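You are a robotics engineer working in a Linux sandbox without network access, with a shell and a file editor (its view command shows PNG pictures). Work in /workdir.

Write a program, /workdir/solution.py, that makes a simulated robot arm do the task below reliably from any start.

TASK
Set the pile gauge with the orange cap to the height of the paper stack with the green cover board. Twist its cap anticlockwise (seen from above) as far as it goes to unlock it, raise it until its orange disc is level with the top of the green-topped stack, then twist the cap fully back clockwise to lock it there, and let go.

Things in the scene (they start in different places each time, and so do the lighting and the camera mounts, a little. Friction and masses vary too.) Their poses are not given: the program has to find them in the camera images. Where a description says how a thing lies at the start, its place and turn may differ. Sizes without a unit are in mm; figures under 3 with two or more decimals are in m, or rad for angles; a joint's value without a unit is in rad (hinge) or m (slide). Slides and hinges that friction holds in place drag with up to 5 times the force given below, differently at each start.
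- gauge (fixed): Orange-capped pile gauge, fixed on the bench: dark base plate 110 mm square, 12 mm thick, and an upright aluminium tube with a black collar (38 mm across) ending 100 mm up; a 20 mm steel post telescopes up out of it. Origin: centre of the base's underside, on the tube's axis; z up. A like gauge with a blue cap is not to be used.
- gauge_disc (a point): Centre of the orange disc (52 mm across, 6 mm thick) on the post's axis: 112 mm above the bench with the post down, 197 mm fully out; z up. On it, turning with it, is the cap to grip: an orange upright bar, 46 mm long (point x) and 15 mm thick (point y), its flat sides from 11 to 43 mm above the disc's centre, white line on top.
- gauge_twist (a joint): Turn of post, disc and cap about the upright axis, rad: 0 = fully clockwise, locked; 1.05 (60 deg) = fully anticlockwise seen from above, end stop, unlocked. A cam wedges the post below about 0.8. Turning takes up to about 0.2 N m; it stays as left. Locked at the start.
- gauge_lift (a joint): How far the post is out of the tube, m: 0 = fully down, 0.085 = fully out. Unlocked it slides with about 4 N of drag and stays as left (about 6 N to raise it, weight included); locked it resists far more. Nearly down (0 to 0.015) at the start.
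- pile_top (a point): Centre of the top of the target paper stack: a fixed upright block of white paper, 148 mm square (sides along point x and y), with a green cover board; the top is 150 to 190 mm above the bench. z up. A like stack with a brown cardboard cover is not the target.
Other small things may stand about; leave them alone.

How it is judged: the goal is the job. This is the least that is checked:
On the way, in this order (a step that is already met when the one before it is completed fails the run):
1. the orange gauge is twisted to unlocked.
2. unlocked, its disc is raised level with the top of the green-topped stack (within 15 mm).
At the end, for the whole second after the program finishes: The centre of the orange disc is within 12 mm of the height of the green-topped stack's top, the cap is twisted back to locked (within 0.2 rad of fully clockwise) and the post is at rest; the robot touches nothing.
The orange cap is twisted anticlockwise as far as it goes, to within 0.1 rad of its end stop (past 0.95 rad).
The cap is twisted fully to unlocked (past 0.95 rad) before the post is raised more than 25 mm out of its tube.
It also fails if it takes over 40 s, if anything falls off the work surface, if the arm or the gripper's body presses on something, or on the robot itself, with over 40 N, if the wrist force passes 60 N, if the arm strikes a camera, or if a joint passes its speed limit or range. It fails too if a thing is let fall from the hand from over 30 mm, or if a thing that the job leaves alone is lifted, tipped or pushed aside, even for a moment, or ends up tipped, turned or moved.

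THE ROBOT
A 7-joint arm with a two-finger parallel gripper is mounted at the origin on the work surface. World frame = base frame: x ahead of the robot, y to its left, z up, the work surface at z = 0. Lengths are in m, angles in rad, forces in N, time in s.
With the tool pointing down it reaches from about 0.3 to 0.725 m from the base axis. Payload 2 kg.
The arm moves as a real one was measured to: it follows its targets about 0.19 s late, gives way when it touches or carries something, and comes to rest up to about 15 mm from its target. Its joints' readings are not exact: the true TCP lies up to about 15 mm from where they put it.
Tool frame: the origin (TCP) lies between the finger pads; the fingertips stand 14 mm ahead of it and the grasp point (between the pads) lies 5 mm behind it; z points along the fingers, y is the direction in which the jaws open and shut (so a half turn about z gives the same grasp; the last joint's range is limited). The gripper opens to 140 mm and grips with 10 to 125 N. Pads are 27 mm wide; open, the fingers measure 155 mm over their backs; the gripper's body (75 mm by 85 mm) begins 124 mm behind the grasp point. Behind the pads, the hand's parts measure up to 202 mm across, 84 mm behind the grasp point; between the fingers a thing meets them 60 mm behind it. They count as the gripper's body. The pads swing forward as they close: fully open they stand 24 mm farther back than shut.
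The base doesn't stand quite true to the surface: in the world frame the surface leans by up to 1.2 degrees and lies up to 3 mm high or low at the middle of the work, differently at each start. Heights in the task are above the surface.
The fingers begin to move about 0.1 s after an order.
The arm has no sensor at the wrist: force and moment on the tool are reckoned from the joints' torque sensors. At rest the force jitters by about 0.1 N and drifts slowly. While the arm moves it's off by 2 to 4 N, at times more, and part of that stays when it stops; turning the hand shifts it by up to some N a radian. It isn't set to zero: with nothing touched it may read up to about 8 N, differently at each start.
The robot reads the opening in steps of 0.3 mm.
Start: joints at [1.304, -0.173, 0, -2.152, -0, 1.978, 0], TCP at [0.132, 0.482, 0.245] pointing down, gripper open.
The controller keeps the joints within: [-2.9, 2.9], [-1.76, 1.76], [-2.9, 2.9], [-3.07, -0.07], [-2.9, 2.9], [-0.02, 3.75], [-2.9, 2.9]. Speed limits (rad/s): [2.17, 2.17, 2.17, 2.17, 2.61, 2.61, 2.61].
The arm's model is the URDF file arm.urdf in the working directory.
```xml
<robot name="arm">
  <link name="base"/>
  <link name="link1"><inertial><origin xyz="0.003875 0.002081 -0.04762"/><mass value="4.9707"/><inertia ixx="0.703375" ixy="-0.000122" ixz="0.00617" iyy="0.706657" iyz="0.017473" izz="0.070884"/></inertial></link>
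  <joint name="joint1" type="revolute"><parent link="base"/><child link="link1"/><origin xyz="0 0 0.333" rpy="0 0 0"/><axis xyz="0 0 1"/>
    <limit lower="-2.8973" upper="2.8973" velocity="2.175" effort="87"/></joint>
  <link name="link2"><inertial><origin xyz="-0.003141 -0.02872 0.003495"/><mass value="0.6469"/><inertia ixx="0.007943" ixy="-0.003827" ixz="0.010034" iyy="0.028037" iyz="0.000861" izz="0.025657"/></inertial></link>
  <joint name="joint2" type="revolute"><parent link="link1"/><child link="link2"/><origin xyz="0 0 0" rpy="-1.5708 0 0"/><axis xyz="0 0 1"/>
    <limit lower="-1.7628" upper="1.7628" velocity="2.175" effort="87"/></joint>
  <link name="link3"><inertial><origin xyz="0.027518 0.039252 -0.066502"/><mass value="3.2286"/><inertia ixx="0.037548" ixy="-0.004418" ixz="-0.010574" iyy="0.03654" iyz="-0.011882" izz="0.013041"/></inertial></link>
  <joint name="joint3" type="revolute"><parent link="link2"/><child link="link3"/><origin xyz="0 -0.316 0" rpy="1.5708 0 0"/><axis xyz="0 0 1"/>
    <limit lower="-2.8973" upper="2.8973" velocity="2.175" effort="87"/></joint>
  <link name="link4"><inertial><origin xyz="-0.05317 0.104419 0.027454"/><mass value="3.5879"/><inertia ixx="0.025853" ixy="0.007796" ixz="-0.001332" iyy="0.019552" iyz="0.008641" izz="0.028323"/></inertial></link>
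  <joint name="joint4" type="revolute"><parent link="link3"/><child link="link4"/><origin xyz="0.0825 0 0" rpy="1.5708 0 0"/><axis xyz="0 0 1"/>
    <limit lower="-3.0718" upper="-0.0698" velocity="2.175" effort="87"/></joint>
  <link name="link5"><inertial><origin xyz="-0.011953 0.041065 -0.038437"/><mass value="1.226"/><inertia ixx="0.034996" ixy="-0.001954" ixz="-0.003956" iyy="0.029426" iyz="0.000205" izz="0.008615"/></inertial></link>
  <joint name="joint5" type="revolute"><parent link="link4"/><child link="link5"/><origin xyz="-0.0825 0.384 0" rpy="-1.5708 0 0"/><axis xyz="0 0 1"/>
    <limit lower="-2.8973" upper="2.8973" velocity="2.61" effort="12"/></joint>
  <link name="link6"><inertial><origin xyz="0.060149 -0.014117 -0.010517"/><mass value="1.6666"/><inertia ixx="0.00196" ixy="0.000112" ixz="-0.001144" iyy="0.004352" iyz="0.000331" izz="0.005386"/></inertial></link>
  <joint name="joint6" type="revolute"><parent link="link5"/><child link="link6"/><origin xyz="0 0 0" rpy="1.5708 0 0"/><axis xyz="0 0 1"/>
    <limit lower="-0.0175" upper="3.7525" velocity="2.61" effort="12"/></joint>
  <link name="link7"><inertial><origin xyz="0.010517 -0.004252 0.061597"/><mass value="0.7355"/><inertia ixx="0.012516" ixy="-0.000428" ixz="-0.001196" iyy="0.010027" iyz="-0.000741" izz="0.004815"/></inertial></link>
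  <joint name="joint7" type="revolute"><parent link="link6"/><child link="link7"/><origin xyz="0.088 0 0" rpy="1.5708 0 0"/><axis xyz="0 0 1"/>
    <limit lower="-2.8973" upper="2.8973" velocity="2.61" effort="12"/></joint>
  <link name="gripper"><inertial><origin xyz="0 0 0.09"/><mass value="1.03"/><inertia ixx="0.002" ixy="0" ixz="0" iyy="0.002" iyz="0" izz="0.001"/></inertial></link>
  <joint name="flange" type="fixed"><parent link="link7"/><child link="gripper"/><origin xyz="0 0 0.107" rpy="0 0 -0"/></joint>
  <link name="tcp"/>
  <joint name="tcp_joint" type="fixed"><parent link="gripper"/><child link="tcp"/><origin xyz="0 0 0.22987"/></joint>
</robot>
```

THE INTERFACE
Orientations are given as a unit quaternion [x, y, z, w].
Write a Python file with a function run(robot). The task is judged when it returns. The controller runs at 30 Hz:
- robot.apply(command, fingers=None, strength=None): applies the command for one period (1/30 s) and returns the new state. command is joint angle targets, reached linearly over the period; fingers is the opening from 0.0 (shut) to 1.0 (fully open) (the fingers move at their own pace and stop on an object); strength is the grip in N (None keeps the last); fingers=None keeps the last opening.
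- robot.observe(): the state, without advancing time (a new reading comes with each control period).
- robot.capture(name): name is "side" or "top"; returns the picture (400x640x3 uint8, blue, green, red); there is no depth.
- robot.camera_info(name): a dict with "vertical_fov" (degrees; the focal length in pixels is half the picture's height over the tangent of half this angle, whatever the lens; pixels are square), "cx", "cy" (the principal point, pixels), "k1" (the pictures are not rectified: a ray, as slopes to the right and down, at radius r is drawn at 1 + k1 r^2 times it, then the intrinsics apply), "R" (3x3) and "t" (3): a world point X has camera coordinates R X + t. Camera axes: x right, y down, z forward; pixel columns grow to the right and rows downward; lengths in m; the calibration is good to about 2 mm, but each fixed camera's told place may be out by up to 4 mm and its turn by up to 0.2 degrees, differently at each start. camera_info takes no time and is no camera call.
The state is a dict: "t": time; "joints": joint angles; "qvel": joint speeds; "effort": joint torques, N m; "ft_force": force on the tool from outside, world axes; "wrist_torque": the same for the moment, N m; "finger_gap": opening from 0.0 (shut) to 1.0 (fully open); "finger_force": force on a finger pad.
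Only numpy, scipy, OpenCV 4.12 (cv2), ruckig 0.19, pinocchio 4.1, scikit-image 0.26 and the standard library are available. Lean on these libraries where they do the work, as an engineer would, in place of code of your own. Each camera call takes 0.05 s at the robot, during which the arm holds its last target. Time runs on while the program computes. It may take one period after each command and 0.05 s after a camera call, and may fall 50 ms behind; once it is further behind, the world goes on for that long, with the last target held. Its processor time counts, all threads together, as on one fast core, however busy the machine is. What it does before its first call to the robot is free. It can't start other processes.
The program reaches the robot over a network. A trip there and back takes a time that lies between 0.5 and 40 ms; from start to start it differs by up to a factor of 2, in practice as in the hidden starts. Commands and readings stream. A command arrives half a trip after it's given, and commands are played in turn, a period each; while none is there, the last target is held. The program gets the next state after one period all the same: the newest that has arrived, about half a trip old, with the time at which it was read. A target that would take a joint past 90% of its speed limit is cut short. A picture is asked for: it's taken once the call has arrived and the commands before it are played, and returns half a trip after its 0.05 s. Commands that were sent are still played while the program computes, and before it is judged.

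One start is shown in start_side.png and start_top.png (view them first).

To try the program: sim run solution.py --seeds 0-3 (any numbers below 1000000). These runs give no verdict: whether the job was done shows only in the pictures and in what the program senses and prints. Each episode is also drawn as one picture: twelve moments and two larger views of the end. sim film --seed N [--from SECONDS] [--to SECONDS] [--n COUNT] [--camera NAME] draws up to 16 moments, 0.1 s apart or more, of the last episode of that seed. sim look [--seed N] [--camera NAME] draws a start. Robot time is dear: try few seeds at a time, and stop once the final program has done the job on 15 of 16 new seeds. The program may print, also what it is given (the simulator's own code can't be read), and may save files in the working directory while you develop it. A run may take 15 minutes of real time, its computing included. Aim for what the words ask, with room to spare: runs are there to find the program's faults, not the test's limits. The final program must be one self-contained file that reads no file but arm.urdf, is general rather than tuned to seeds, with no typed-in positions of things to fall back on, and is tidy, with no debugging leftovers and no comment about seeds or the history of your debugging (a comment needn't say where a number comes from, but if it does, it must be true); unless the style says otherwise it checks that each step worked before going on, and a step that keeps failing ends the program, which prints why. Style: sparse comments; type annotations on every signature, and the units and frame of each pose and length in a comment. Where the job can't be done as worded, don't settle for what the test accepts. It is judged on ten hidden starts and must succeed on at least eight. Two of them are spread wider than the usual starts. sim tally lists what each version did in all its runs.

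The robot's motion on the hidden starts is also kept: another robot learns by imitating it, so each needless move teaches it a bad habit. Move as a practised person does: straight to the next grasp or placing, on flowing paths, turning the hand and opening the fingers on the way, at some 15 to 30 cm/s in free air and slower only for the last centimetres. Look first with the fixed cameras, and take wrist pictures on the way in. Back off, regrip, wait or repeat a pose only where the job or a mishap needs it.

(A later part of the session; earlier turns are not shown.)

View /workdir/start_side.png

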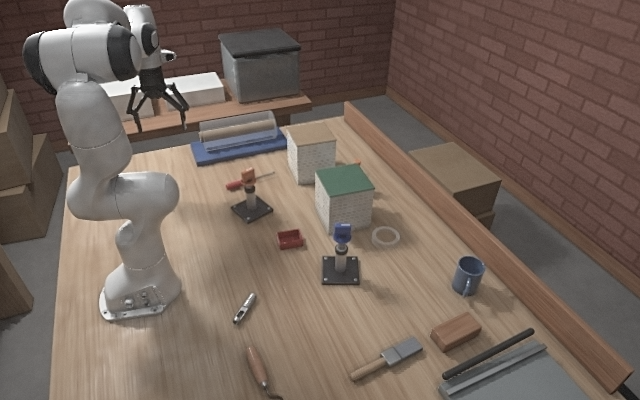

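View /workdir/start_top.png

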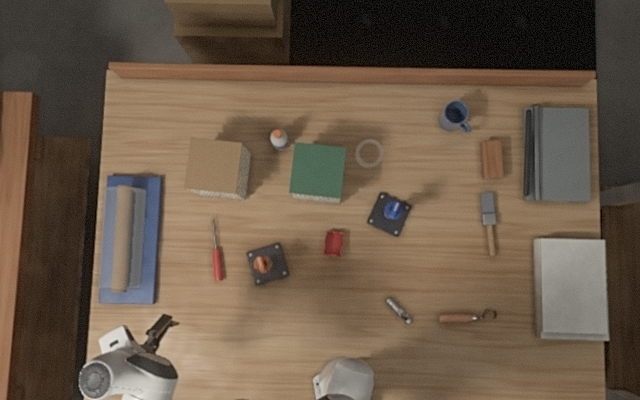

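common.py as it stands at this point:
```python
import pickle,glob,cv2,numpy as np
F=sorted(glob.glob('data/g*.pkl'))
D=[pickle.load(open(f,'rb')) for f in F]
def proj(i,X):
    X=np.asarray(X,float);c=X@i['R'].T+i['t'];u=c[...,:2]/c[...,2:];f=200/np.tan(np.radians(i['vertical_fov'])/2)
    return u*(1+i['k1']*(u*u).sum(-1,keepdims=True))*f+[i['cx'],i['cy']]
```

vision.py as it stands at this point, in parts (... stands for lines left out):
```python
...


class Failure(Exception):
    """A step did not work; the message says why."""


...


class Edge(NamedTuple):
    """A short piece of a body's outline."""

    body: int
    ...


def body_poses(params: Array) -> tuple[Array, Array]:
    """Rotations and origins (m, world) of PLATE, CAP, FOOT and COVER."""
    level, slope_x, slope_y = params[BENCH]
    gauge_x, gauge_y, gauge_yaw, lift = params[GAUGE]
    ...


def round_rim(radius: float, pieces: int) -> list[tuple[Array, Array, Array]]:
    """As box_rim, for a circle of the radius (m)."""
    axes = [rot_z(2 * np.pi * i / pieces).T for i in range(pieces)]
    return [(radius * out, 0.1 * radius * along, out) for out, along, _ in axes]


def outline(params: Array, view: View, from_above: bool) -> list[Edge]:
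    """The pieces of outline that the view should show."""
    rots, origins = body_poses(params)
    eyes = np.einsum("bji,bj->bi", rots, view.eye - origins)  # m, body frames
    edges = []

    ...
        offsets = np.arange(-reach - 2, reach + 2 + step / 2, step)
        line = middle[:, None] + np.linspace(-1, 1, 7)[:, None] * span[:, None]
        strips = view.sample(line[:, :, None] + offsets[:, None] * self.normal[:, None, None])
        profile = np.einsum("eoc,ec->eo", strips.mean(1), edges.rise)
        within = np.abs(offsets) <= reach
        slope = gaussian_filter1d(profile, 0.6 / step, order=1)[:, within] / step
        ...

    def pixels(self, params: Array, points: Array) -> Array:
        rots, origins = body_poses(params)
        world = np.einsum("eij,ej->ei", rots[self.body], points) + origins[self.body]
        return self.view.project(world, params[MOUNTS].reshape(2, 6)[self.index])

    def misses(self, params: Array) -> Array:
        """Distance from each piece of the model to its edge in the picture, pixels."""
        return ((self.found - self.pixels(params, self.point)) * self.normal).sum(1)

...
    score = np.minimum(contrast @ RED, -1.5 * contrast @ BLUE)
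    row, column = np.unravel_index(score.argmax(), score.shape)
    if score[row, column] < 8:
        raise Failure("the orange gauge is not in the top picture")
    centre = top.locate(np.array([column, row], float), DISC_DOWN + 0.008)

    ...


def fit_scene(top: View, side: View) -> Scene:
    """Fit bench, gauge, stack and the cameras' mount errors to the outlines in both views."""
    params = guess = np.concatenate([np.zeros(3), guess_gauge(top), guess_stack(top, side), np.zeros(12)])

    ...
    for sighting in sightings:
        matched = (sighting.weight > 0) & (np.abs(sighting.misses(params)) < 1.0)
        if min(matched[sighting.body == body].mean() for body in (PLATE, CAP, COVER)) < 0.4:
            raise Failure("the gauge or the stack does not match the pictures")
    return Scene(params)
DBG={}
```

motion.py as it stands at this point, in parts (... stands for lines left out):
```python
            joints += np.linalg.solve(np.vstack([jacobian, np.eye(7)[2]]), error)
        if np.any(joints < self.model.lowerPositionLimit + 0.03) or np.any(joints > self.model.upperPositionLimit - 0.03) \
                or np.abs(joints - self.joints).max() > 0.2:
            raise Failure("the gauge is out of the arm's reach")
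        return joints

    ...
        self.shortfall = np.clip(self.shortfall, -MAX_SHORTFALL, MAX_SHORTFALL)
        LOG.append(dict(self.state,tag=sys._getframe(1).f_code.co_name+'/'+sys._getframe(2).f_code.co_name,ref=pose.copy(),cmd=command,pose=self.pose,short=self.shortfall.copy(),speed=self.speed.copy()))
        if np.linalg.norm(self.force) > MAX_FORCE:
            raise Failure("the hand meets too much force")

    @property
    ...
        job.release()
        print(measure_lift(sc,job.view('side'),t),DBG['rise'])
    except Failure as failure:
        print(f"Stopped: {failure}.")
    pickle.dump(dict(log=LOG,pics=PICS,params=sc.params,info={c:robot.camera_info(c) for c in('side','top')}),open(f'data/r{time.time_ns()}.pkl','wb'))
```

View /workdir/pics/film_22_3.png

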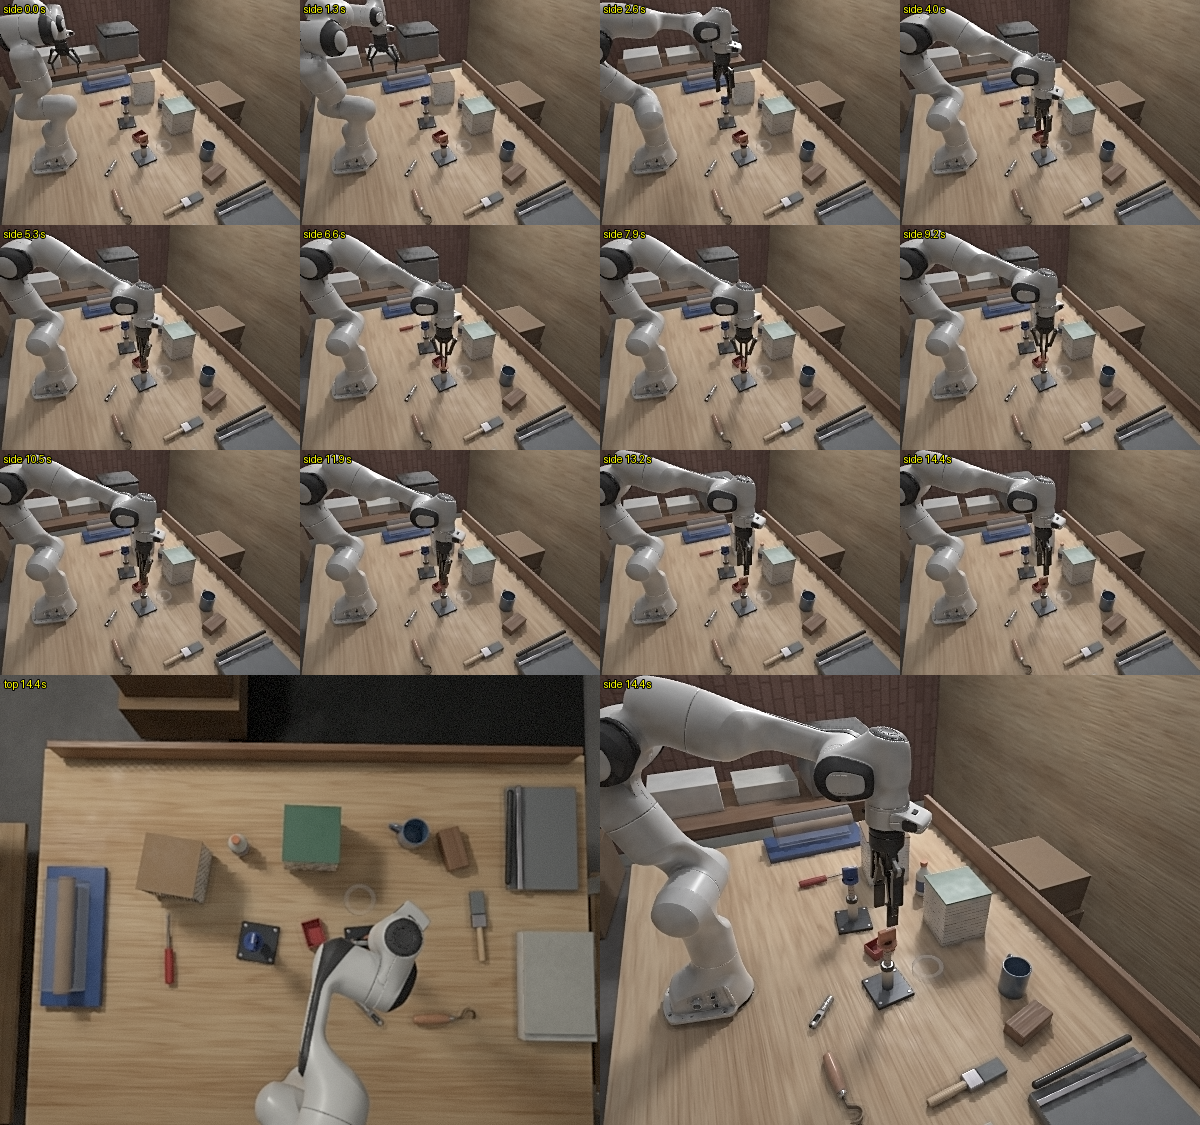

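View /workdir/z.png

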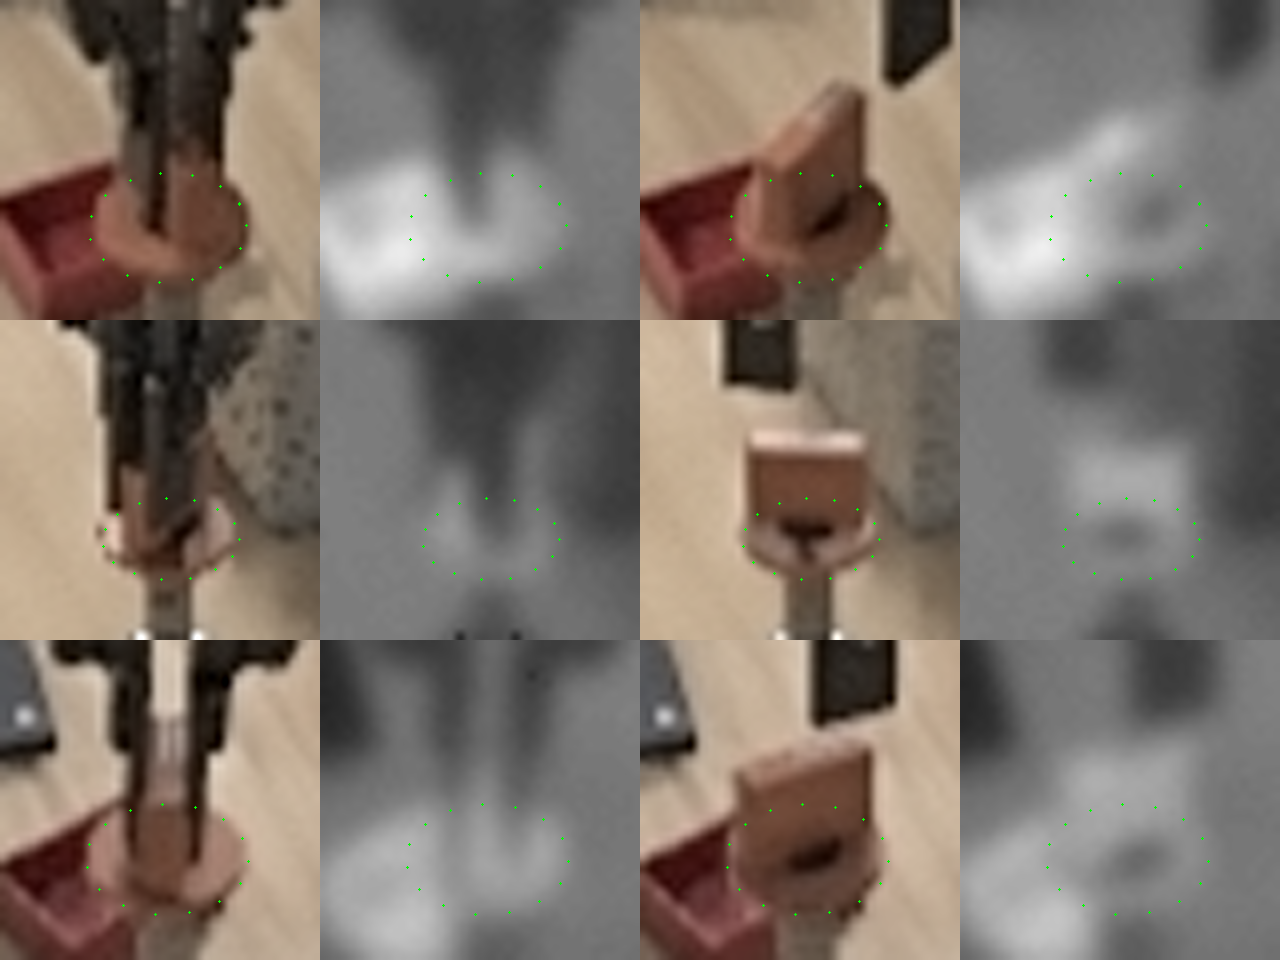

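```bash
cd /workdir; cat > hv.py <<'E'
import pickle,glob,numpy as np,cv2,sys
import vision as V, pinocchio as pin
from common import D
model=pin.buildModelFromUrdf('arm.urdf');data=model.createData();TCP=model.getFrameId('tcp')
def fk(q):
    pin.framesForwardKinematics(model,data,q);return data.oMf[TCP].copy()
def draw(img,info,q,gap,err=np.zeros(6),r=36,Z=6):
    v=V.View(info,img);M=fk(q);c=v.project(M.translation+[0,0,.02]).astype(int)
    pad=cv2.copyMakeBorder(img,99,99,99,99,0)
    im=cv2.resize(pad[c[1]-r+99:c[1]+r+99,c[0]-r+99:c[0]+r+99],None,fx=Z,fy=Z,interpolation=cv2.INTER_CUBIC)
    im=(255*(im/255)**.7).astype(np.uint8)
    tip=.014-.1*(1-np.sqrt(1-(gap/.2-.05)**2))
    for s in(-1,1):
        P=np.array([[x,s*(gap/2+y),tip-z] for x in(-.0135,.0135) for y in(0,.0075) for z in(0,.06)])@M.rotation.T+M.translation
        h=cv2.convexHull(((v.project(P,err)-c+r+.5)*Z).astype(np.int32));cv2.polylines(im,[h],True,(0,255,0),1)
    return im
o=[]
for f,g,k in zip(sorted(glob.glob('data/r*.pkl'))[:3],(0,0,0),(1,5,4)):
    d=pickle.load(open(f,'rb'));L=d['log'];P=d['pics'];e=d['params'][11:]
    o.append(np.hstack([draw(P[0][2],d['info']['top'],L[0]['joints'],.14,e[:6]),draw(P[1][2],d['info']['side'],L[0]['joints'],.14,e[6:]),draw(P[2][2],d['info']['side'],L[P[2][0]-1]['joints'],.015,e[6:]),draw(P[3][2],d['info']['side'],L[-1]['joints'],.07,e[6:])]))
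cv2.imwrite('z.png',np.vstack(o))
cv2.imwrite('z2.png',np.vstack([np.hstack([draw(d[c][0],d[c+'_info'],d['state']['joints'],.14,Z=3) for d in D[i*8:i*8+8]]) for c in('side','top') for i in (0,1)]))
E
python hv.py
```

View /workdir/z.png

View /workdir/z2.png

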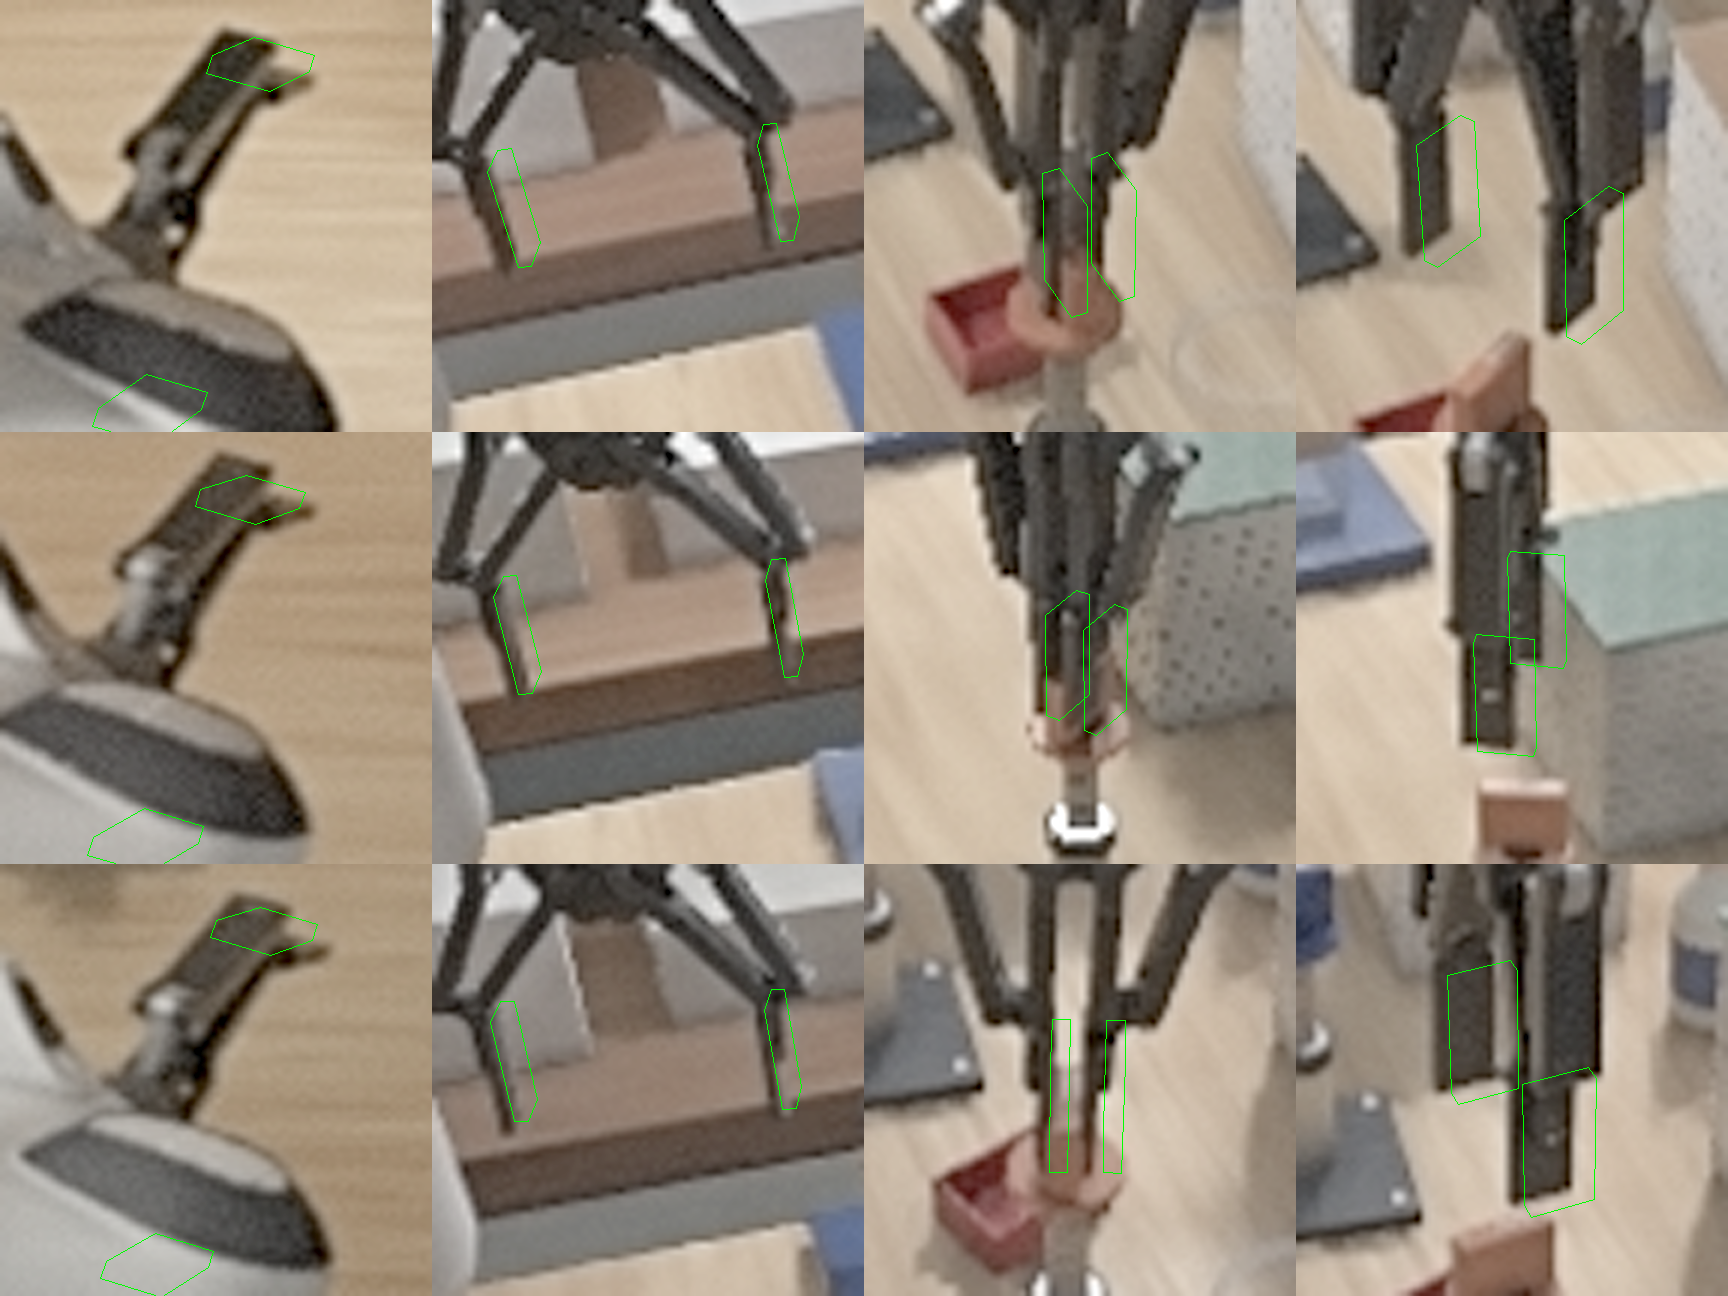

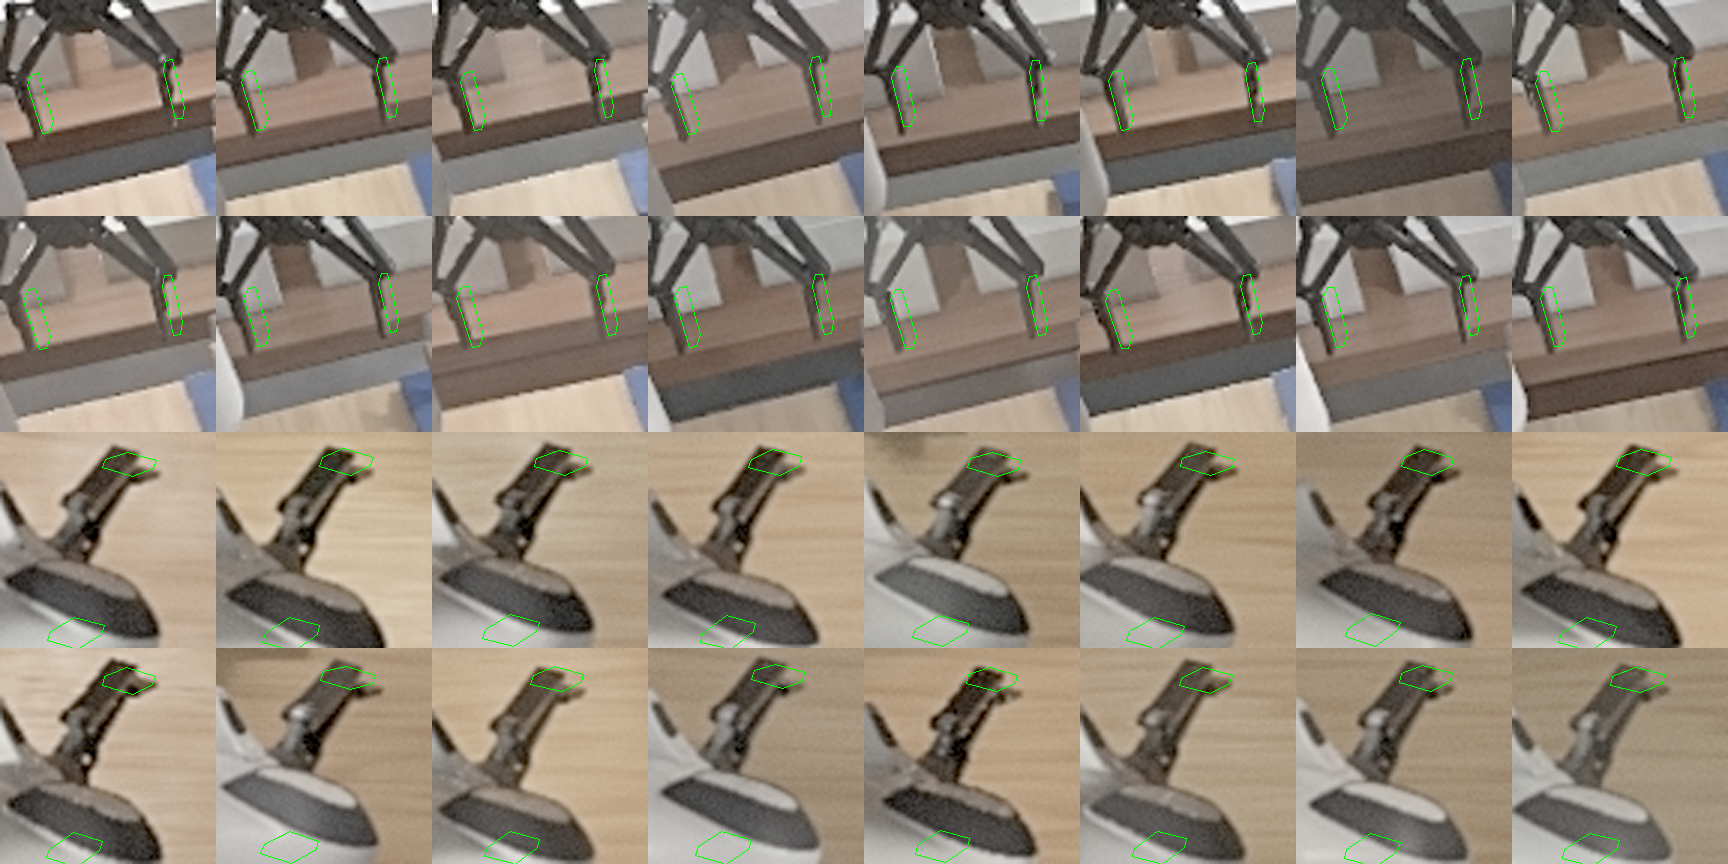

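```bash
cd /workdir; cat > solution.py <<'E'
"""Set the orange pile gauge to the height of the green-topped paper stack.

Both fixed cameras are fitted with one model of bench, gauge and stack. The hand then grips the cap once,
twists it to its stop, raises it, twists it back to the other stop and lets go.
"""
from __future__ import annotations

from collections import deque
from contextlib import suppress
from typing import Any, NamedTuple

import cv2
import numpy as np
import pinocchio as pin
from ruckig import InputParameter, OutputParameter, Result, Ruckig
from scipy.interpolate import BSpline
from scipy.ndimage import gaussian_filter1d
from scipy.optimize import least_squares

Array = np.ndarray
Rim = list[tuple[Array, Array, Array]]

# Sizes of the things, m.
PLATE_HALF, PLATE_THICK = 0.055, 0.012
DISC_RADIUS, DISC_THICK = 0.026, 0.006
DISC_DOWN = 0.112  # the disc's centre above the bench with the post down
BAR_HALF_LENGTH, BAR_HALF_THICK = 0.023, 0.0075
BAR_TOP = 0.043  # above the disc's centre
STACK_HALF, COVER_HALF, COVER_THICK = 0.074, 0.075, 0.003
POST_TRAVEL = 0.085
TWIST_TRAVEL = 1.05  # rad

# The arm.
PERIOD = 1 / 30  # s
DELAY_PERIODS, FOLLOW_RATE = 2, 0.22  # its lag: a delay, then this share of the way in each period
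PUSH_RATE, YIELD_RATE = 0.15, 0.3  # shares per period
TCP_BIAS = np.array([-0.005, 0.008, -0.004])  # m, true minus read TCP: away from the base axis, to the left, up
MAX_SHORTFALL = np.array([0.025, 0.025, 0.06, 0.2])  # m along world x, y, z; rad of yaw
MAX_FORCE = 45.0  # N
FULL_GAP = 0.14  # m between the pads

# The job.
OPEN_GAP, RELEASE_GAP = 0.07, 0.05  # m between the pads
LIGHT_GRIP, FIRM_GRIP = 15.0, 80.0  # N
STOP_TORQUE, JAM_TORQUE = 0.5, 2.5  # N m: above the turning drag at an end stop; the most ever used
GRASP_HEIGHT = 0.033  # m: the TCP above the disc's centre
CRUISE_Z = 0.30  # m, world: TCP height that clears a gauge that is fully out
MIN_RADIUS = 0.45  # m from the base axis, for the middle of the approach
LEVEL_TOLERANCE = 0.005  # m
TRIES = 3

UP = np.array([0.0, 0.0, 1.0])
X, Y, Z, YAW = range(4)  # coordinates of a tool pose
LUMA, RED, BLUE = np.eye(3)  # channels of a YCrCb picture
PLATE, CAP, FOOT, COVER = range(4)  # rigid bodies of the scene model

# The scene model's parameters (m and rad, world frame) and how far each may stray from its first guess.
BENCH, GAUGE, STACK, MOUNTS = slice(0, 3), slice(3, 7), slice(7, 11), slice(11, 23)
SPREAD = np.array([0.004, 0.010, 0.010]  # bench: z under the gauge, slopes along x and y
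                  + [1.0, 1.0, 1.0, 0.015]  # gauge: x, y, yaw, lift
                  + [1.0, 1.0, 1.0, 1.0]  # stack: x, y, yaw, height above the bench
                  + 2 * ([0.0025] * 3 + [0.002] * 3))  # top and side mount errors: shift, turn (camera frames)


class Failure(Exception):
    """A step did not work; the message says why."""


def rot_z(angle: float) -> Array:
    return pin.exp3(angle * UP)


class View:
    """A picture from a fixed camera, with the camera's calibration."""

    def __init__(self, info: dict[str, Any], picture: Array) -> None:
        self.image = cv2.cvtColor(picture.astype(np.float32) / 255, cv2.COLOR_BGR2YCrCb) * 255
        self.rot, self.shift = np.asarray(info["R"]), np.asarray(info["t"])
        self.eye = -self.rot.T @ self.shift  # m, world
        self.focal = picture.shape[0] / 2 / np.tan(np.radians(info["vertical_fov"]) / 2)
        self.centre, self.k1 = np.array([info["cx"], info["cy"]]), info["k1"]

    def project(self, points: Array, error: Array | None = None) -> Array:
        """Pixels of points (m, world); error is the mount's shift (m) and turn (rad) in the camera frame."""
        local = points @ self.rot.T + self.shift
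        if error is not None:
            local = local + error[:3] + local @ pin.skew(error[3:]).T
        slope = local[..., :2] / local[..., 2:]
        return self.centre + self.focal * slope * (1 + self.k1 * (slope**2).sum(-1, keepdims=True))

    def locate(self, pixels: Array, height: float) -> Array:
        """The points (m, world) at world z = height (m) that are drawn at the pixels."""
        drawn = slope = (pixels - self.centre) / self.focal
        for _ in range(4):
            slope = drawn / (1 + self.k1 * (slope**2).sum(-1, keepdims=True))
        ray = np.concatenate([slope, np.ones_like(slope[..., :1])], axis=-1) @ self.rot
        return self.eye + ray * (height - self.eye[2]) / ray[..., 2:]

    def sample(self, pixels: Array) -> Array:
        grid = pixels.reshape(-1, pixels.shape[-2], 2).astype(np.float32)
        values = cv2.remap(self.image, grid, None, cv2.INTER_CUBIC, borderMode=cv2.BORDER_REPLICATE)
        return values.reshape(*pixels.shape[:-1], 3)


def body_poses(params: Array) -> tuple[Array, Array]:
    """Rotations and origins (m, world) of PLATE, CAP, FOOT and COVER."""
    level, slope_x, slope_y = params[BENCH]
    gauge_x, gauge_y, gauge_yaw, lift = params[GAUGE]
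    stack_x, stack_y, stack_yaw, height = params[STACK]
    lean = pin.exp3(np.array([slope_y, -slope_x, 0.0]))
    gauge = np.array([gauge_x, gauge_y, level])
    stack = np.array([stack_x, stack_y, level + slope_x * (stack_x - gauge_x) + slope_y * (stack_y - gauge_y)])
    gauge_rot, stack_rot = lean @ rot_z(gauge_yaw), lean @ rot_z(stack_yaw)
    return (np.array([gauge_rot, gauge_rot, stack_rot, stack_rot]),
            np.array([gauge, gauge + (DISC_DOWN + lift) * lean[:, 2], stack, stack + height * lean[:, 2]]))


class Scene:
    """The fitted model of the start."""

    def __init__(self, params: Array) -> None:
        rots, origins = body_poses(params)
        self.yaw = params[GAUGE][2]  # rad from world x: the long side of the locked bar
        self.lift = params[GAUGE][3]  # m: how far the post is out
        self.level_lift = params[STACK][3] - DISC_DOWN  # m: the lift that levels the disc with the cover
        self.disc = origins[CAP]  # m, world
        self.lean = rots[PLATE] @ rot_z(-self.yaw)  # turns world z onto the bench's normal
        self.side_error = params[MOUNTS][6:]


def box_rim(half_x: float, half_y: float, pieces: int) -> Rim:
    """Point, half span (m, body frame) and outward direction of the pieces of a rectangle's sides."""
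    rim = []
    for side in range(4):
        outward, along = rot_z(side * np.pi / 2).T[:2]
        depth, width = (half_x, half_y) if side % 2 == 0 else (half_y, half_x)
        for share in (np.arange(pieces) + 0.5) / pieces * 2 - 1:
            rim.append((depth * outward + 0.8 * share * width * along, 0.8 * width / pieces * along, outward))
    return rim


def round_rim(radius: float, pieces: int) -> Rim:
    """As box_rim, for a circle of the radius (m)."""
    axes = [rot_z(2 * np.pi * i / pieces).T for i in range(pieces)]
    return [(radius * outward, 0.1 * radius * along, outward) for outward, along, _ in axes]


class Edge(NamedTuple):
    """A short piece of a body's outline."""

    body: int
    point: Array  # m, body frame
    span: Array  # m, body frame: from the point to the piece's end
    outward: Array  # unit vector, body frame
    rise: Array  # the mix of channels that grows outward
    sigma: float  # pixels


def outline(params: Array, view: View, from_above: bool) -> list[Edge]:
    """The pieces of outline that the view should show."""
    rots, origins = body_poses(params)
    eyes = np.einsum("bji,bj->bi", rots, view.eye - origins)  # m, body frames
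    edges = []

    def add(body: int, rim: Rim, near_z: float | None, far_z: float | None, rise: Array, sigma: float) -> None:
        """near_z, far_z: the edge's height (m, body frame) on the sides that face the camera and on the rest."""
        for point, span, outward in rim:
            z = near_z if (eyes[body] - point) @ outward > 0 else far_z
            if z is not None:
                edges.append(Edge(body, point + z * UP, span, outward, rise, sigma))

    add(COVER, box_rim(COVER_HALF, COVER_HALF, 4), -COVER_THICK, 0.0, RED, 0.3)
    plate, disc = box_rim(PLATE_HALF, PLATE_HALF, 4), round_rim(DISC_RADIUS, 20)
    if from_above:
        add(PLATE, plate, 0.0, PLATE_THICK, RED - BLUE, 0.4)
        add(CAP, disc, -DISC_THICK / 2, DISC_THICK / 2, -RED, 0.4)
    else:
        bar = [piece for piece in box_rim(BAR_HALF_LENGTH, BAR_HALF_THICK, 3) if abs(piece[2][Y]) > 0.5]
        add(PLATE, plate, None, PLATE_THICK, RED - BLUE, 0.4)
        add(PLATE, plate, 0.0, None, 0.3 * LUMA, 0.4)
        add(CAP, disc, -DISC_THICK / 2, None, -RED, 0.5)
        add(CAP, bar, None, BAR_TOP, -RED, 0.7)
        add(CAP, bar, BAR_TOP, None, -0.3 * LUMA, 0.4)
        add(FOOT, box_rim(STACK_HALF, STACK_HALF, 4), 0.0, None, RED - BLUE, 0.6)
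    return edges


class Sighting:
    """Where a view (index 0: top, 1: side) shows the outline, sought within reach (pixels) of the model."""

    def __init__(self, params: Array, view: View, index: int, reach: float) -> None:
        self.view, self.index = view, index
        edges = Edge(*map(np.array, zip(*outline(params, view, from_above=index == 0))))
        self.body, self.point = edges.body, edges.point
        middle = self.pixels(params, self.point)
        span = self.pixels(params, self.point + edges.span) - middle
        outward = self.pixels(params, self.point + 0.001 * edges.outward) - middle
        normal = span[:, ::-1] * [1, -1] / np.linalg.norm(span, axis=1, keepdims=True)
        self.normal = normal * np.sign((normal * outward).sum(1, keepdims=True))

        step = 0.1  # pixels
        offsets = np.arange(-reach - 2, reach + 2 + step / 2, step)
        line = middle[:, None] + np.linspace(-1, 1, 7)[:, None] * span[:, None]
        strips = view.sample(line[:, :, None] + offsets[:, None] * self.normal[:, None, None])
        across = np.einsum("eoc,ec->eo", strips.mean(1), edges.rise)
        within = np.abs(offsets) <= reach
        slope = gaussian_filter1d(across, 0.6 / step, order=1)[:, within] / step
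        peak = slope.argmax(1)
        self.found = middle + offsets[within][peak, None] * self.normal
        bracketed = (peak > 0) & (peak < within.sum() - 1)
        self.weight = bracketed * np.clip(slope.max(1) / 3.0, 0.0, 1.0) / edges.sigma

    def pixels(self, params: Array, points: Array) -> Array:
        """Pixels of one point (m, body frame) for each piece."""
        rots, origins = body_poses(params)
        world = np.einsum("eij,ej->ei", rots[self.body], points) + origins[self.body]
        return self.view.project(world, params[MOUNTS].reshape(2, 6)[self.index])

    def misses(self, params: Array) -> Array:
        """Distance from each piece of the model to its edge in the picture, pixels."""
        return ((self.found - self.pixels(params, self.point)) * self.normal).sum(1)


def guess_gauge(top: View) -> Array:
    """x, y (m, world), yaw (rad) and lift (m) of the gauge: an orange disc ringed by a grey plate."""
    lift = 0.008
    radius = np.hypot(*np.mgrid[-16:17, -16:17]) * (top.eye[Z] - DISC_DOWN) / top.focal / DISC_RADIUS
    disc, ring = radius < 0.8, (radius > 1.2) & (radius < 1.6)
    contrast = cv2.filter2D(top.image, -1, (disc / disc.sum() - ring / ring.sum()).astype(np.float32))
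    score = np.minimum(contrast @ RED, -1.5 * contrast @ BLUE)
    row, column = np.unravel_index(score.argmax(), score.shape)
    if score[row, column] < 8:
        raise Failure("the orange gauge is not in the top picture")
    centre = top.locate(np.array([column, row], float), DISC_DOWN + lift)

    # The plate's corners give the yaw up to a quarter turn; the streaks along the bar choose the quarter.
    angles = np.linspace(0, 2 * np.pi, 120, endpoint=False)
    circle = np.stack([np.cos(angles), np.sin(angles), np.zeros_like(angles)], axis=1)
    around = np.array([*centre[:2], PLATE_THICK]) + 1.18 * PLATE_HALF * circle
    woodiness = top.sample(top.project(around)) @ (RED - BLUE)
    yaw = np.angle(woodiness @ np.exp(4j * angles)) / 4
    steps = np.linspace(-0.016, 0.016, 13)  # m, cap frame
    grid = np.stack([*np.meshgrid(steps, steps, indexing="ij"), np.full((13, 13), BAR_TOP / 2)], axis=-1)
    patch = top.sample(top.project(centre + grid @ rot_z(yaw).T)) @ LUMA
    along, across = (np.square(np.diff(patch, axis=axis)).sum() for axis in (0, 1))
    return np.array([*centre[:2], yaw if along < across else yaw + np.pi / 2, lift])


def guess_stack(top: View, side: View) -> Array:
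    """x, y (m, world), yaw (rad) and height (m) of the green square on which both views agree."""
    _, red, blue = cv2.split(cv2.GaussianBlur(top.image, (0, 0), 1.0))
    green = ((red < 126) & (blue < 131)).astype(np.uint8)
    contours, _ = cv2.findContours(green, cv2.RETR_EXTERNAL, cv2.CHAIN_APPROX_NONE)
    square = np.array([point for point, _, _ in box_rim(COVER_HALF, COVER_HALF, 6)])
    rims = np.array([0.9 * square, 1.1 * square])  # m, cover frame: just inside and just outside
    best, guess = 0.0, None
    for contour in contours:
        if cv2.contourArea(contour) < 500:
            continue
        for height in np.arange(0.13, 0.21, 0.004):
            border = top.locate(contour[:, 0].astype(float), height)[:, :2]
            centre, sides, degrees = cv2.minAreaRect(border.astype(np.float32))
            if np.abs(np.array(sides) - 2 * COVER_HALF).max() > 0.03:
                continue
            yaw = np.radians(degrees)
            redness = side.sample(side.project(np.array([*centre, height]) + rims @ rot_z(yaw).T)) @ RED
            inner, outer = np.minimum(redness, 132).mean(1)
            if outer - inner > best:
                best, guess = outer - inner, np.array([*centre, yaw, height])
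    if guess is None:
        raise Failure("the green cover is not in the pictures")
    return guess


def fit_scene(top: View, side: View) -> Scene:
    """Fit bench, gauge, stack and the cameras' mount errors to the outlines in both views."""
    params = guess = np.concatenate([np.zeros(3), guess_gauge(top), guess_stack(top, side), np.zeros(12)])

    def residuals(scaled: Array, sightings: list[Sighting]) -> Array:
        misses = np.concatenate([s.weight * s.misses(guess + scaled * SPREAD) for s in sightings])
        softened = np.sign(misses) * np.sqrt(2 * np.log1p(misses**2 / 2))  # Cauchy loss, on the edges only
        return np.concatenate([softened, scaled])

    for reach in (6.0, 3.0, 2.0):
        sightings = [Sighting(params, view, index, reach) for index, view in enumerate((top, side))]
        fit = least_squares(residuals, (params - guess) / SPREAD, args=(sightings,), x_scale="jac",
                            ftol=1e-3, max_nfev=12)
        params = guess + fit.x * SPREAD
    for sighting in sightings:
        matched = (sighting.weight > 0) & (np.abs(sighting.misses(params)) < 1.0)
        if min(matched[sighting.body == body].mean() for body in (PLATE, CAP, COVER)) < 0.25:
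            raise Failure("the gauge or the stack does not match the pictures")
    scene = Scene(params)
    if not scene.lift < scene.level_lift < POST_TRAVEL + LEVEL_TOLERANCE:
        raise Failure("the stack's top is outside the gauge's range")
    return scene


def seen_lift(scene: Scene, side: View, felt: float) -> float:
    """The post's lift (m): felt (m), from the arm, unless the disc's near rim clearly shows elsewhere."""
    eye = (side.eye - scene.disc) @ scene.lean  # m from the disc, bench axes
    rim = np.array([point for point, _, outward in round_rim(DISC_RADIUS, 60)
                    if outward @ eye > 0.5 * np.linalg.norm(eye[:2])]) - DISC_THICK / 2 * UP
    step = 0.0005  # m
    lifts = np.arange(0.0, POST_TRAVEL + 0.005, step)
    world = scene.disc + (rim + (lifts - scene.lift)[:, None, None] * UP) @ scene.lean.T
    colour = side.sample(side.project(world, scene.side_error))
    orange = (colour @ RED - 128) / (colour @ LUMA + 20)
    rise = np.median(gaussian_filter1d(orange, 0.002 / step, order=1, axis=0, mode="nearest"), axis=1) / step
    near = np.abs(lifts - felt) <= LEVEL_TOLERANCE
    clearly_elsewhere = rise.max() > max(MIN_RIM_RISE, 2 * rise[near].max(initial=0.0))
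    return float(lifts[rise.argmax()]) if clearly_elsewhere else felt


MIN_RIM_RISE = 5.0


def profile(distance: float, speed: float, acceleration: float, slow: tuple[float, float] | None = None) -> Array:
    """Distance covered after each period of a rest-to-rest move (m or rad); slow: its last part's length, speed."""
    legs = [(distance - slow[0], slow[1], speed), (distance, 0.0, slow[1])] if slow else [(distance, 0.0, speed)]
    planner, request, now = Ruckig(1, PERIOD), InputParameter(1), OutputParameter(1)
    request.max_acceleration, request.max_jerk = [acceleration], [6 * acceleration]
    covered = []
    for end, end_speed, limit in legs:
        request.target_position, request.target_velocity, request.max_velocity = [end], [end_speed], [limit]
        result = Result.Working
        while result == Result.Working:
            result = planner.update(request, now)
            now.pass_to_input(request)
            covered.append(now.new_position[0])
    return np.array(covered)


def smoothstep(share: float) -> float:
    share = min(max(share, 0.0), 1.0)
    return share * share * (3 - 2 * share)


class Arm:
    """Drives the downward-pointing tool by poses [x, y, z, yaw]: the read TCP in m, yaw in rad, world frame.

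    The arm is soft, so the shortfall between where its commands should have brought it and where it is
    gets added to the next command.
    """

    def __init__(self, robot: Any, lean: Array) -> None:
        self.model = pin.buildModelFromUrdf("arm.urdf")
        self.data, self.tcp = self.model.createData(), self.model.getFrameId("tcp")
        self.robot, self.state, self.lean = robot, robot.observe(), lean
        self.joints = np.array(self.state["joints"])
        self.rest_force = np.array(self.state["ft_force"])
        self.pose = self.read_pose(self.joints[0] - self.joints[6])
        self.goal, self.expected, self.shortfall = self.pose.copy(), self.pose.copy(), np.zeros(4)
        self.in_transit = deque([self.pose.copy()] * DELAY_PERIODS)

    @property
    def gap(self) -> float:
        """The opening of the jaws, m."""
        return self.state["finger_gap"] * FULL_GAP

    def read_pose(self, near_yaw: float) -> Array:
        pin.framesForwardKinematics(self.model, self.data, np.asarray(self.state["joints"]))
        tool = self.data.oMf[self.tcp]
        heading = (self.lean @ rot_z(near_yaw)).T @ tool.rotation[:, X]
        return np.array([*tool.translation, near_yaw + np.arctan2(heading[Y], heading[X])])

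    def solve(self, pose: Array) -> Array:
        """Joint angles for the pose, square to the bench, with joint 3 kept at zero."""
        rotation = self.lean @ rot_z(pose[YAW]) @ np.diag([1.0, -1.0, -1.0])
        joints = self.joints.copy()
        for _ in range(3):
            jacobian = pin.computeFrameJacobian(self.model, self.data, joints, self.tcp, pin.LOCAL_WORLD_ALIGNED)
            tool = pin.updateFramePlacement(self.model, self.data, self.tcp)
            error = np.concatenate([pose[:3] - tool.translation, pin.log3(rotation @ tool.rotation.T), -joints[2:3]])
            joints += np.linalg.solve(np.vstack([jacobian, np.eye(7)[2]]), error)
        room = np.minimum(joints - self.model.lowerPositionLimit, self.model.upperPositionLimit - joints)
        if room.min() < 0.03 or np.abs(joints - self.joints).max() > 0.2:
            raise Failure("the gauge is out of the arm's reach")
        return joints

    def step(self, gap: float, grip: float, push: tuple[int, ...] = (X, Y, Z, YAW)) -> None:
        """One period toward the goal, jaws to gap (m), grip in N; the shortfall fades except along push."""
        command = self.goal + self.shortfall
        self.joints = self.solve(command)
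        self.state = self.robot.apply(self.joints, float(np.clip(gap / FULL_GAP, 0.0, 1.0)), grip)
        self.pose = self.read_pose(self.pose[YAW])
        self.in_transit.append(command)
        self.expected += FOLLOW_RATE * (self.in_transit.popleft() - self.expected)
        wanted = np.isin(range(4), push) * (self.expected - self.pose)
        self.shortfall = np.clip(self.shortfall + PUSH_RATE * (wanted - self.shortfall), -MAX_SHORTFALL, MAX_SHORTFALL)
        if np.linalg.norm(self.state["ft_force"] - self.rest_force) > MAX_FORCE:
            self.robot.apply(self.state["joints"])
            raise Failure("the hand meets too much force")

    def comply(self, gap: float, grip: float, push: tuple[int, ...] = ()) -> None:
        """As step, but the cap is left to place the hand sideways."""
        self.goal[:Z] += YIELD_RATE * (self.pose - self.goal)[:Z]
        self.step(gap, grip, push)

    def accept(self, *axes: int) -> None:
        """Take the present pose as the goal along the axes, with no jump in the command."""
        for axis in axes:
            self.shortfall[axis] += self.goal[axis] - self.pose[axis]
            self.goal[axis] = self.pose[axis]


def look(robot: Any, camera: str) -> View:
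    return View(robot.camera_info(camera), robot.capture(camera))


def survey(robot: Any) -> Scene:
    for _ in range(TRIES - 1):
        with suppress(Failure):
            return fit_scene(look(robot, "top"), look(robot, "side"))
    return fit_scene(look(robot, "top"), look(robot, "side"))


def approach(arm: Arm, scene: Scene) -> None:
    """One arc over the other things and down around the bar, turning the hand on the way."""
    bearing = np.arctan2(scene.disc[Y], scene.disc[X])
    start = arm.goal[:3].copy()  # m, world
    end = scene.disc + GRASP_HEIGHT * scene.lean[:, Z] - rot_z(bearing) @ TCP_BIAS  # m, world
    # Of the two equal grasps, take the one that twists the last joint about the middle of its range.
    middle = bearing - TWIST_TRAVEL / 2
    yaw = middle + (scene.yaw - middle + np.pi / 2) % np.pi - np.pi / 2
    over = np.array([[*(start + share * (end - start))[:2], CRUISE_Z] for share in (0.1, 0.5, 0.9)])
    over[1, :2] *= max(1.0, MIN_RADIUS / np.linalg.norm(over[1, :2]))
    corners = np.vstack([start, over, [*end[:2], CRUISE_Z - 0.01], end + 0.06 * UP, end])
    path = BSpline([0, 0, 0, 0, 0.25, 0.5, 0.75, 1, 1, 1, 1], corners, 3)(np.linspace(0, 1, 400))
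    lengths = np.concatenate([[0.0], np.linalg.norm(np.diff(path, axis=0), axis=1).cumsum()])
    start_yaw, start_gap = arm.goal[YAW], arm.gap
    for covered in profile(lengths[-1], 0.27, 0.5, slow=(0.02, 0.08)):
        ready = smoothstep(covered / (lengths[-1] - 0.08))
        arm.goal[:3] = [np.interp(covered, lengths, axis) for axis in path.T]
        arm.goal[YAW] = start_yaw + ready * (yaw - start_yaw)
        arm.step(start_gap + ready * (OPEN_GAP - start_gap), LIGHT_GRIP)
    for _ in range(30):
        if np.linalg.norm((arm.pose - arm.goal)[:3]) < 0.012:
            return
        arm.step(OPEN_GAP, LIGHT_GRIP)
    raise Failure("the hand is blocked on its way down to the cap")


def holds_bar(arm: Arm) -> bool:
    return abs(arm.gap - 2 * BAR_HALF_THICK) < 0.008 and arm.state["finger_force"] > 0.5 * FIRM_GRIP


def open_jaws(arm: Arm, gap: float) -> None:
    """Open to gap (m); returns once the pads are clear of the bar."""
    for _ in range(30):
        arm.comply(gap, LIGHT_GRIP)
        if arm.gap > gap - 0.015 and arm.state["finger_force"] < 1.0:
            return
    raise Failure("the jaws do not open")


def shift(arm: Arm, rise: float, gap: float) -> None:
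    """Move the empty hand by rise (m, world z) with the jaws at gap (m)."""
    start = arm.goal[Z]
    for covered in profile(abs(rise), 0.2, 0.6):
        arm.goal[Z] = start + np.sign(rise) * covered
        arm.step(gap, LIGHT_GRIP, push=())
    for _ in range(5):
        arm.step(gap, LIGHT_GRIP, push=())


def grasp(arm: Arm) -> None:
    """Close lightly, so that the bar centres the hand, then squeeze."""
    for attempt in range(1, TRIES + 1):
        for closed in profile(OPEN_GAP, 0.15, 2.0):
            arm.step(OPEN_GAP - closed, LIGHT_GRIP, push=(Z,))
        for _ in range(20):
            arm.comply(0.0, FIRM_GRIP)
            if holds_bar(arm):
                arm.accept(X, Y, Z, YAW)
                return
        # Jaws held wide are on the disc's rim; shut ones have passed over the bar.
        rise = 0.012 if arm.gap > 2 * BAR_HALF_THICK else -0.015
        open_jaws(arm, OPEN_GAP)
        if attempt < TRIES:
            shift(arm, rise, OPEN_GAP)
    raise Failure("the jaws do not close on the cap")


def twist(arm: Arm, sense: int) -> None:
    """Turn the cap from one end stop until the other is felt; sense is +1 for anticlockwise from above."""
    start = arm.goal[YAW]
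    rest_torque, drags = arm.state["wrist_torque"][Z], []
    for aimed in profile(TWIST_TRAVEL + 0.2, 1.2, 4.0, slow=(0.19, 0.15)):
        arm.goal[YAW] = start + sense * aimed
        arm.comply(0.0, FIRM_GRIP, push=(YAW,))
        turned = sense * (arm.pose[YAW] - start)
        torque = -sense * arm.state["wrist_torque"][Z]
        if 0.3 < turned < TWIST_TRAVEL - 0.15:
            drags.append(torque)
        at_stop = turned > TWIST_TRAVEL - 0.07 and torque > np.median(drags) + STOP_TORQUE
        if at_stop or torque > JAM_TORQUE or not holds_bar(arm):
            break
    arm.accept(YAW)
    if not at_stop:
        raise Failure(f"the cap turned {turned:.2f} rad and its end stop was not felt")


def raise_disc(robot: Any, arm: Arm, scene: Scene) -> float:
    """Slide the unlocked post until the disc is level with the cover; returns its lift (m)."""
    lift = scene.lift
    for _ in range(TRIES):
        start, distance = arm.pose[Z], scene.level_lift - lift
        sense = np.sign(distance)
        arm.accept(Z)
        for covered in np.pad(profile(abs(distance), 0.1, 0.4), (0, 60), mode="edge"):
            arm.goal[Z] = start + sense * covered
            arm.comply(0.0, FIRM_GRIP, push=(Z,))
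            if sense * (start + distance - arm.pose[Z]) < 0.002:
                break
        if not holds_bar(arm):
            raise Failure("the cap slipped out of the jaws")
        lift = seen_lift(scene, look(robot, "side"), lift + arm.pose[Z] - start)
        if abs(lift - scene.level_lift) < LEVEL_TOLERANCE:
            arm.accept(Z)
            return lift
    raise Failure(f"the disc stays {1000 * (lift - scene.level_lift):+.0f} mm from the stack's top")


def let_go(robot: Any, arm: Arm, scene: Scene, lift: float) -> None:
    """Open, rise clear of the cap and check that the post has kept its lift (m)."""
    open_jaws(arm, RELEASE_GAP)
    shift(arm, 0.06, RELEASE_GAP)
    miss = seen_lift(scene, look(robot, "side"), lift) - scene.level_lift
    if abs(miss) > LEVEL_TOLERANCE:
        raise Failure(f"the locked disc is {1000 * miss:+.0f} mm from the stack's top")


def run(robot: Any) -> None:
    try:
        scene = survey(robot)
        arm = Arm(robot, scene.lean)
        approach(arm, scene)
        grasp(arm)
        twist(arm, +1)
        lift = raise_disc(robot, arm, scene)
        twist(arm, -1)
        let_go(robot, arm, scene, lift)
    except Failure as failure:
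        print(f"Stopped: {failure}.")
    else:
        print(f"Gauge locked at {1000 * (DISC_DOWN + scene.level_lift):.0f} mm.")
E
sed -i 's/    rest_torque, drags = arm.state\["wrist_torque"\]\[Z\], \[\]/    drags = []/' solution.py
cat > tap.py <<'E'

import sys,pickle,time
LOG=[];PICS=[];PAR=[]
_step=Arm.step
def _s(self,*a,**k):
    ref=self.goal.copy();_step(self,*a,**k);f=sys._getframe(1)
    if f.f_code.co_name=='comply':f=f.f_back
    LOG.append(dict(self.state,tag=f.f_code.co_name,ref=ref,pose=self.pose,short=self.shortfall.copy(),q=self.joints.copy()))
Arm.step=_s
def look(robot,c):
    p=robot.capture(c);PICS.append((len(LOG),c,p));return View(robot.camera_info(c),p)
_i=Scene.__init__
def _n(self,p):_i(self,p);PAR.append(p)
Scene.__init__=_n
_run=run
def run(robot):
    _run(robot)
    n=f'data/r{time.time_ns()}.pkl';print(n)
    pickle.dump(dict(log=LOG,pics=PICS,params=PAR[-1],bias=TCP_BIAS,info={c:robot.camera_info(c) for c in('side','top')}),open(n,'wb'))
E
cat > rimtest.py <<'E'
import pickle,glob,numpy as np,re,sys
src=open('solution.py').read().replace("    near = np.abs(lifts","    global DB;DB=(lifts,rise)\n    near = np.abs(lifts")
import types;S=types.ModuleType('S');sys.modules['S']=S;exec(src,S.__dict__)
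for f in sorted(glob.glob('data/r*.pkl')):
    d=pickle.load(open(f,'rb'));sc=S.Scene(d['params']);o=''
    for i,c,p in d['pics']:
        if c=='side' and i>0:
            r=S.seen_lift(sc,S.View(d['info'][c],p),sc.level_lift);l,ri=S.DB;far=abs(l-sc.level_lift)>.008;near=abs(l-sc.level_lift)<.005
            o+=' | ret %5.1f near %5.1f @%5.1f far %5.1f @%5.1f'%((r-sc.level_lift)*1e3,ri[near].max(),(l[near][ri[near].argmax()]-sc.level_lift)*1e3,ri[far].max(),(l[far][ri[far].argmax()]-sc.level_lift)*1e3)
    print(f[-10:],o)
E
python rimtest.py
```

```text
926503.pkl  | ret   0.0 near   8.1 @ -3.1 far   4.7 @ -9.1 | ret   0.0 near   7.5 @ -0.1 far   3.3 @ -8.1
846008.pkl  | ret   0.0 near   7.9 @  1.3 far   3.0 @-29.2 | ret   0.0 near   6.3 @  0.8 far   9.3 @ 20.8
044159.pkl  | ret   0.0 near   5.7 @ -1.8 far   4.1 @ -8.3 | ret   0.0 near   5.2 @ -0.3 far   3.1 @ -8.3
```

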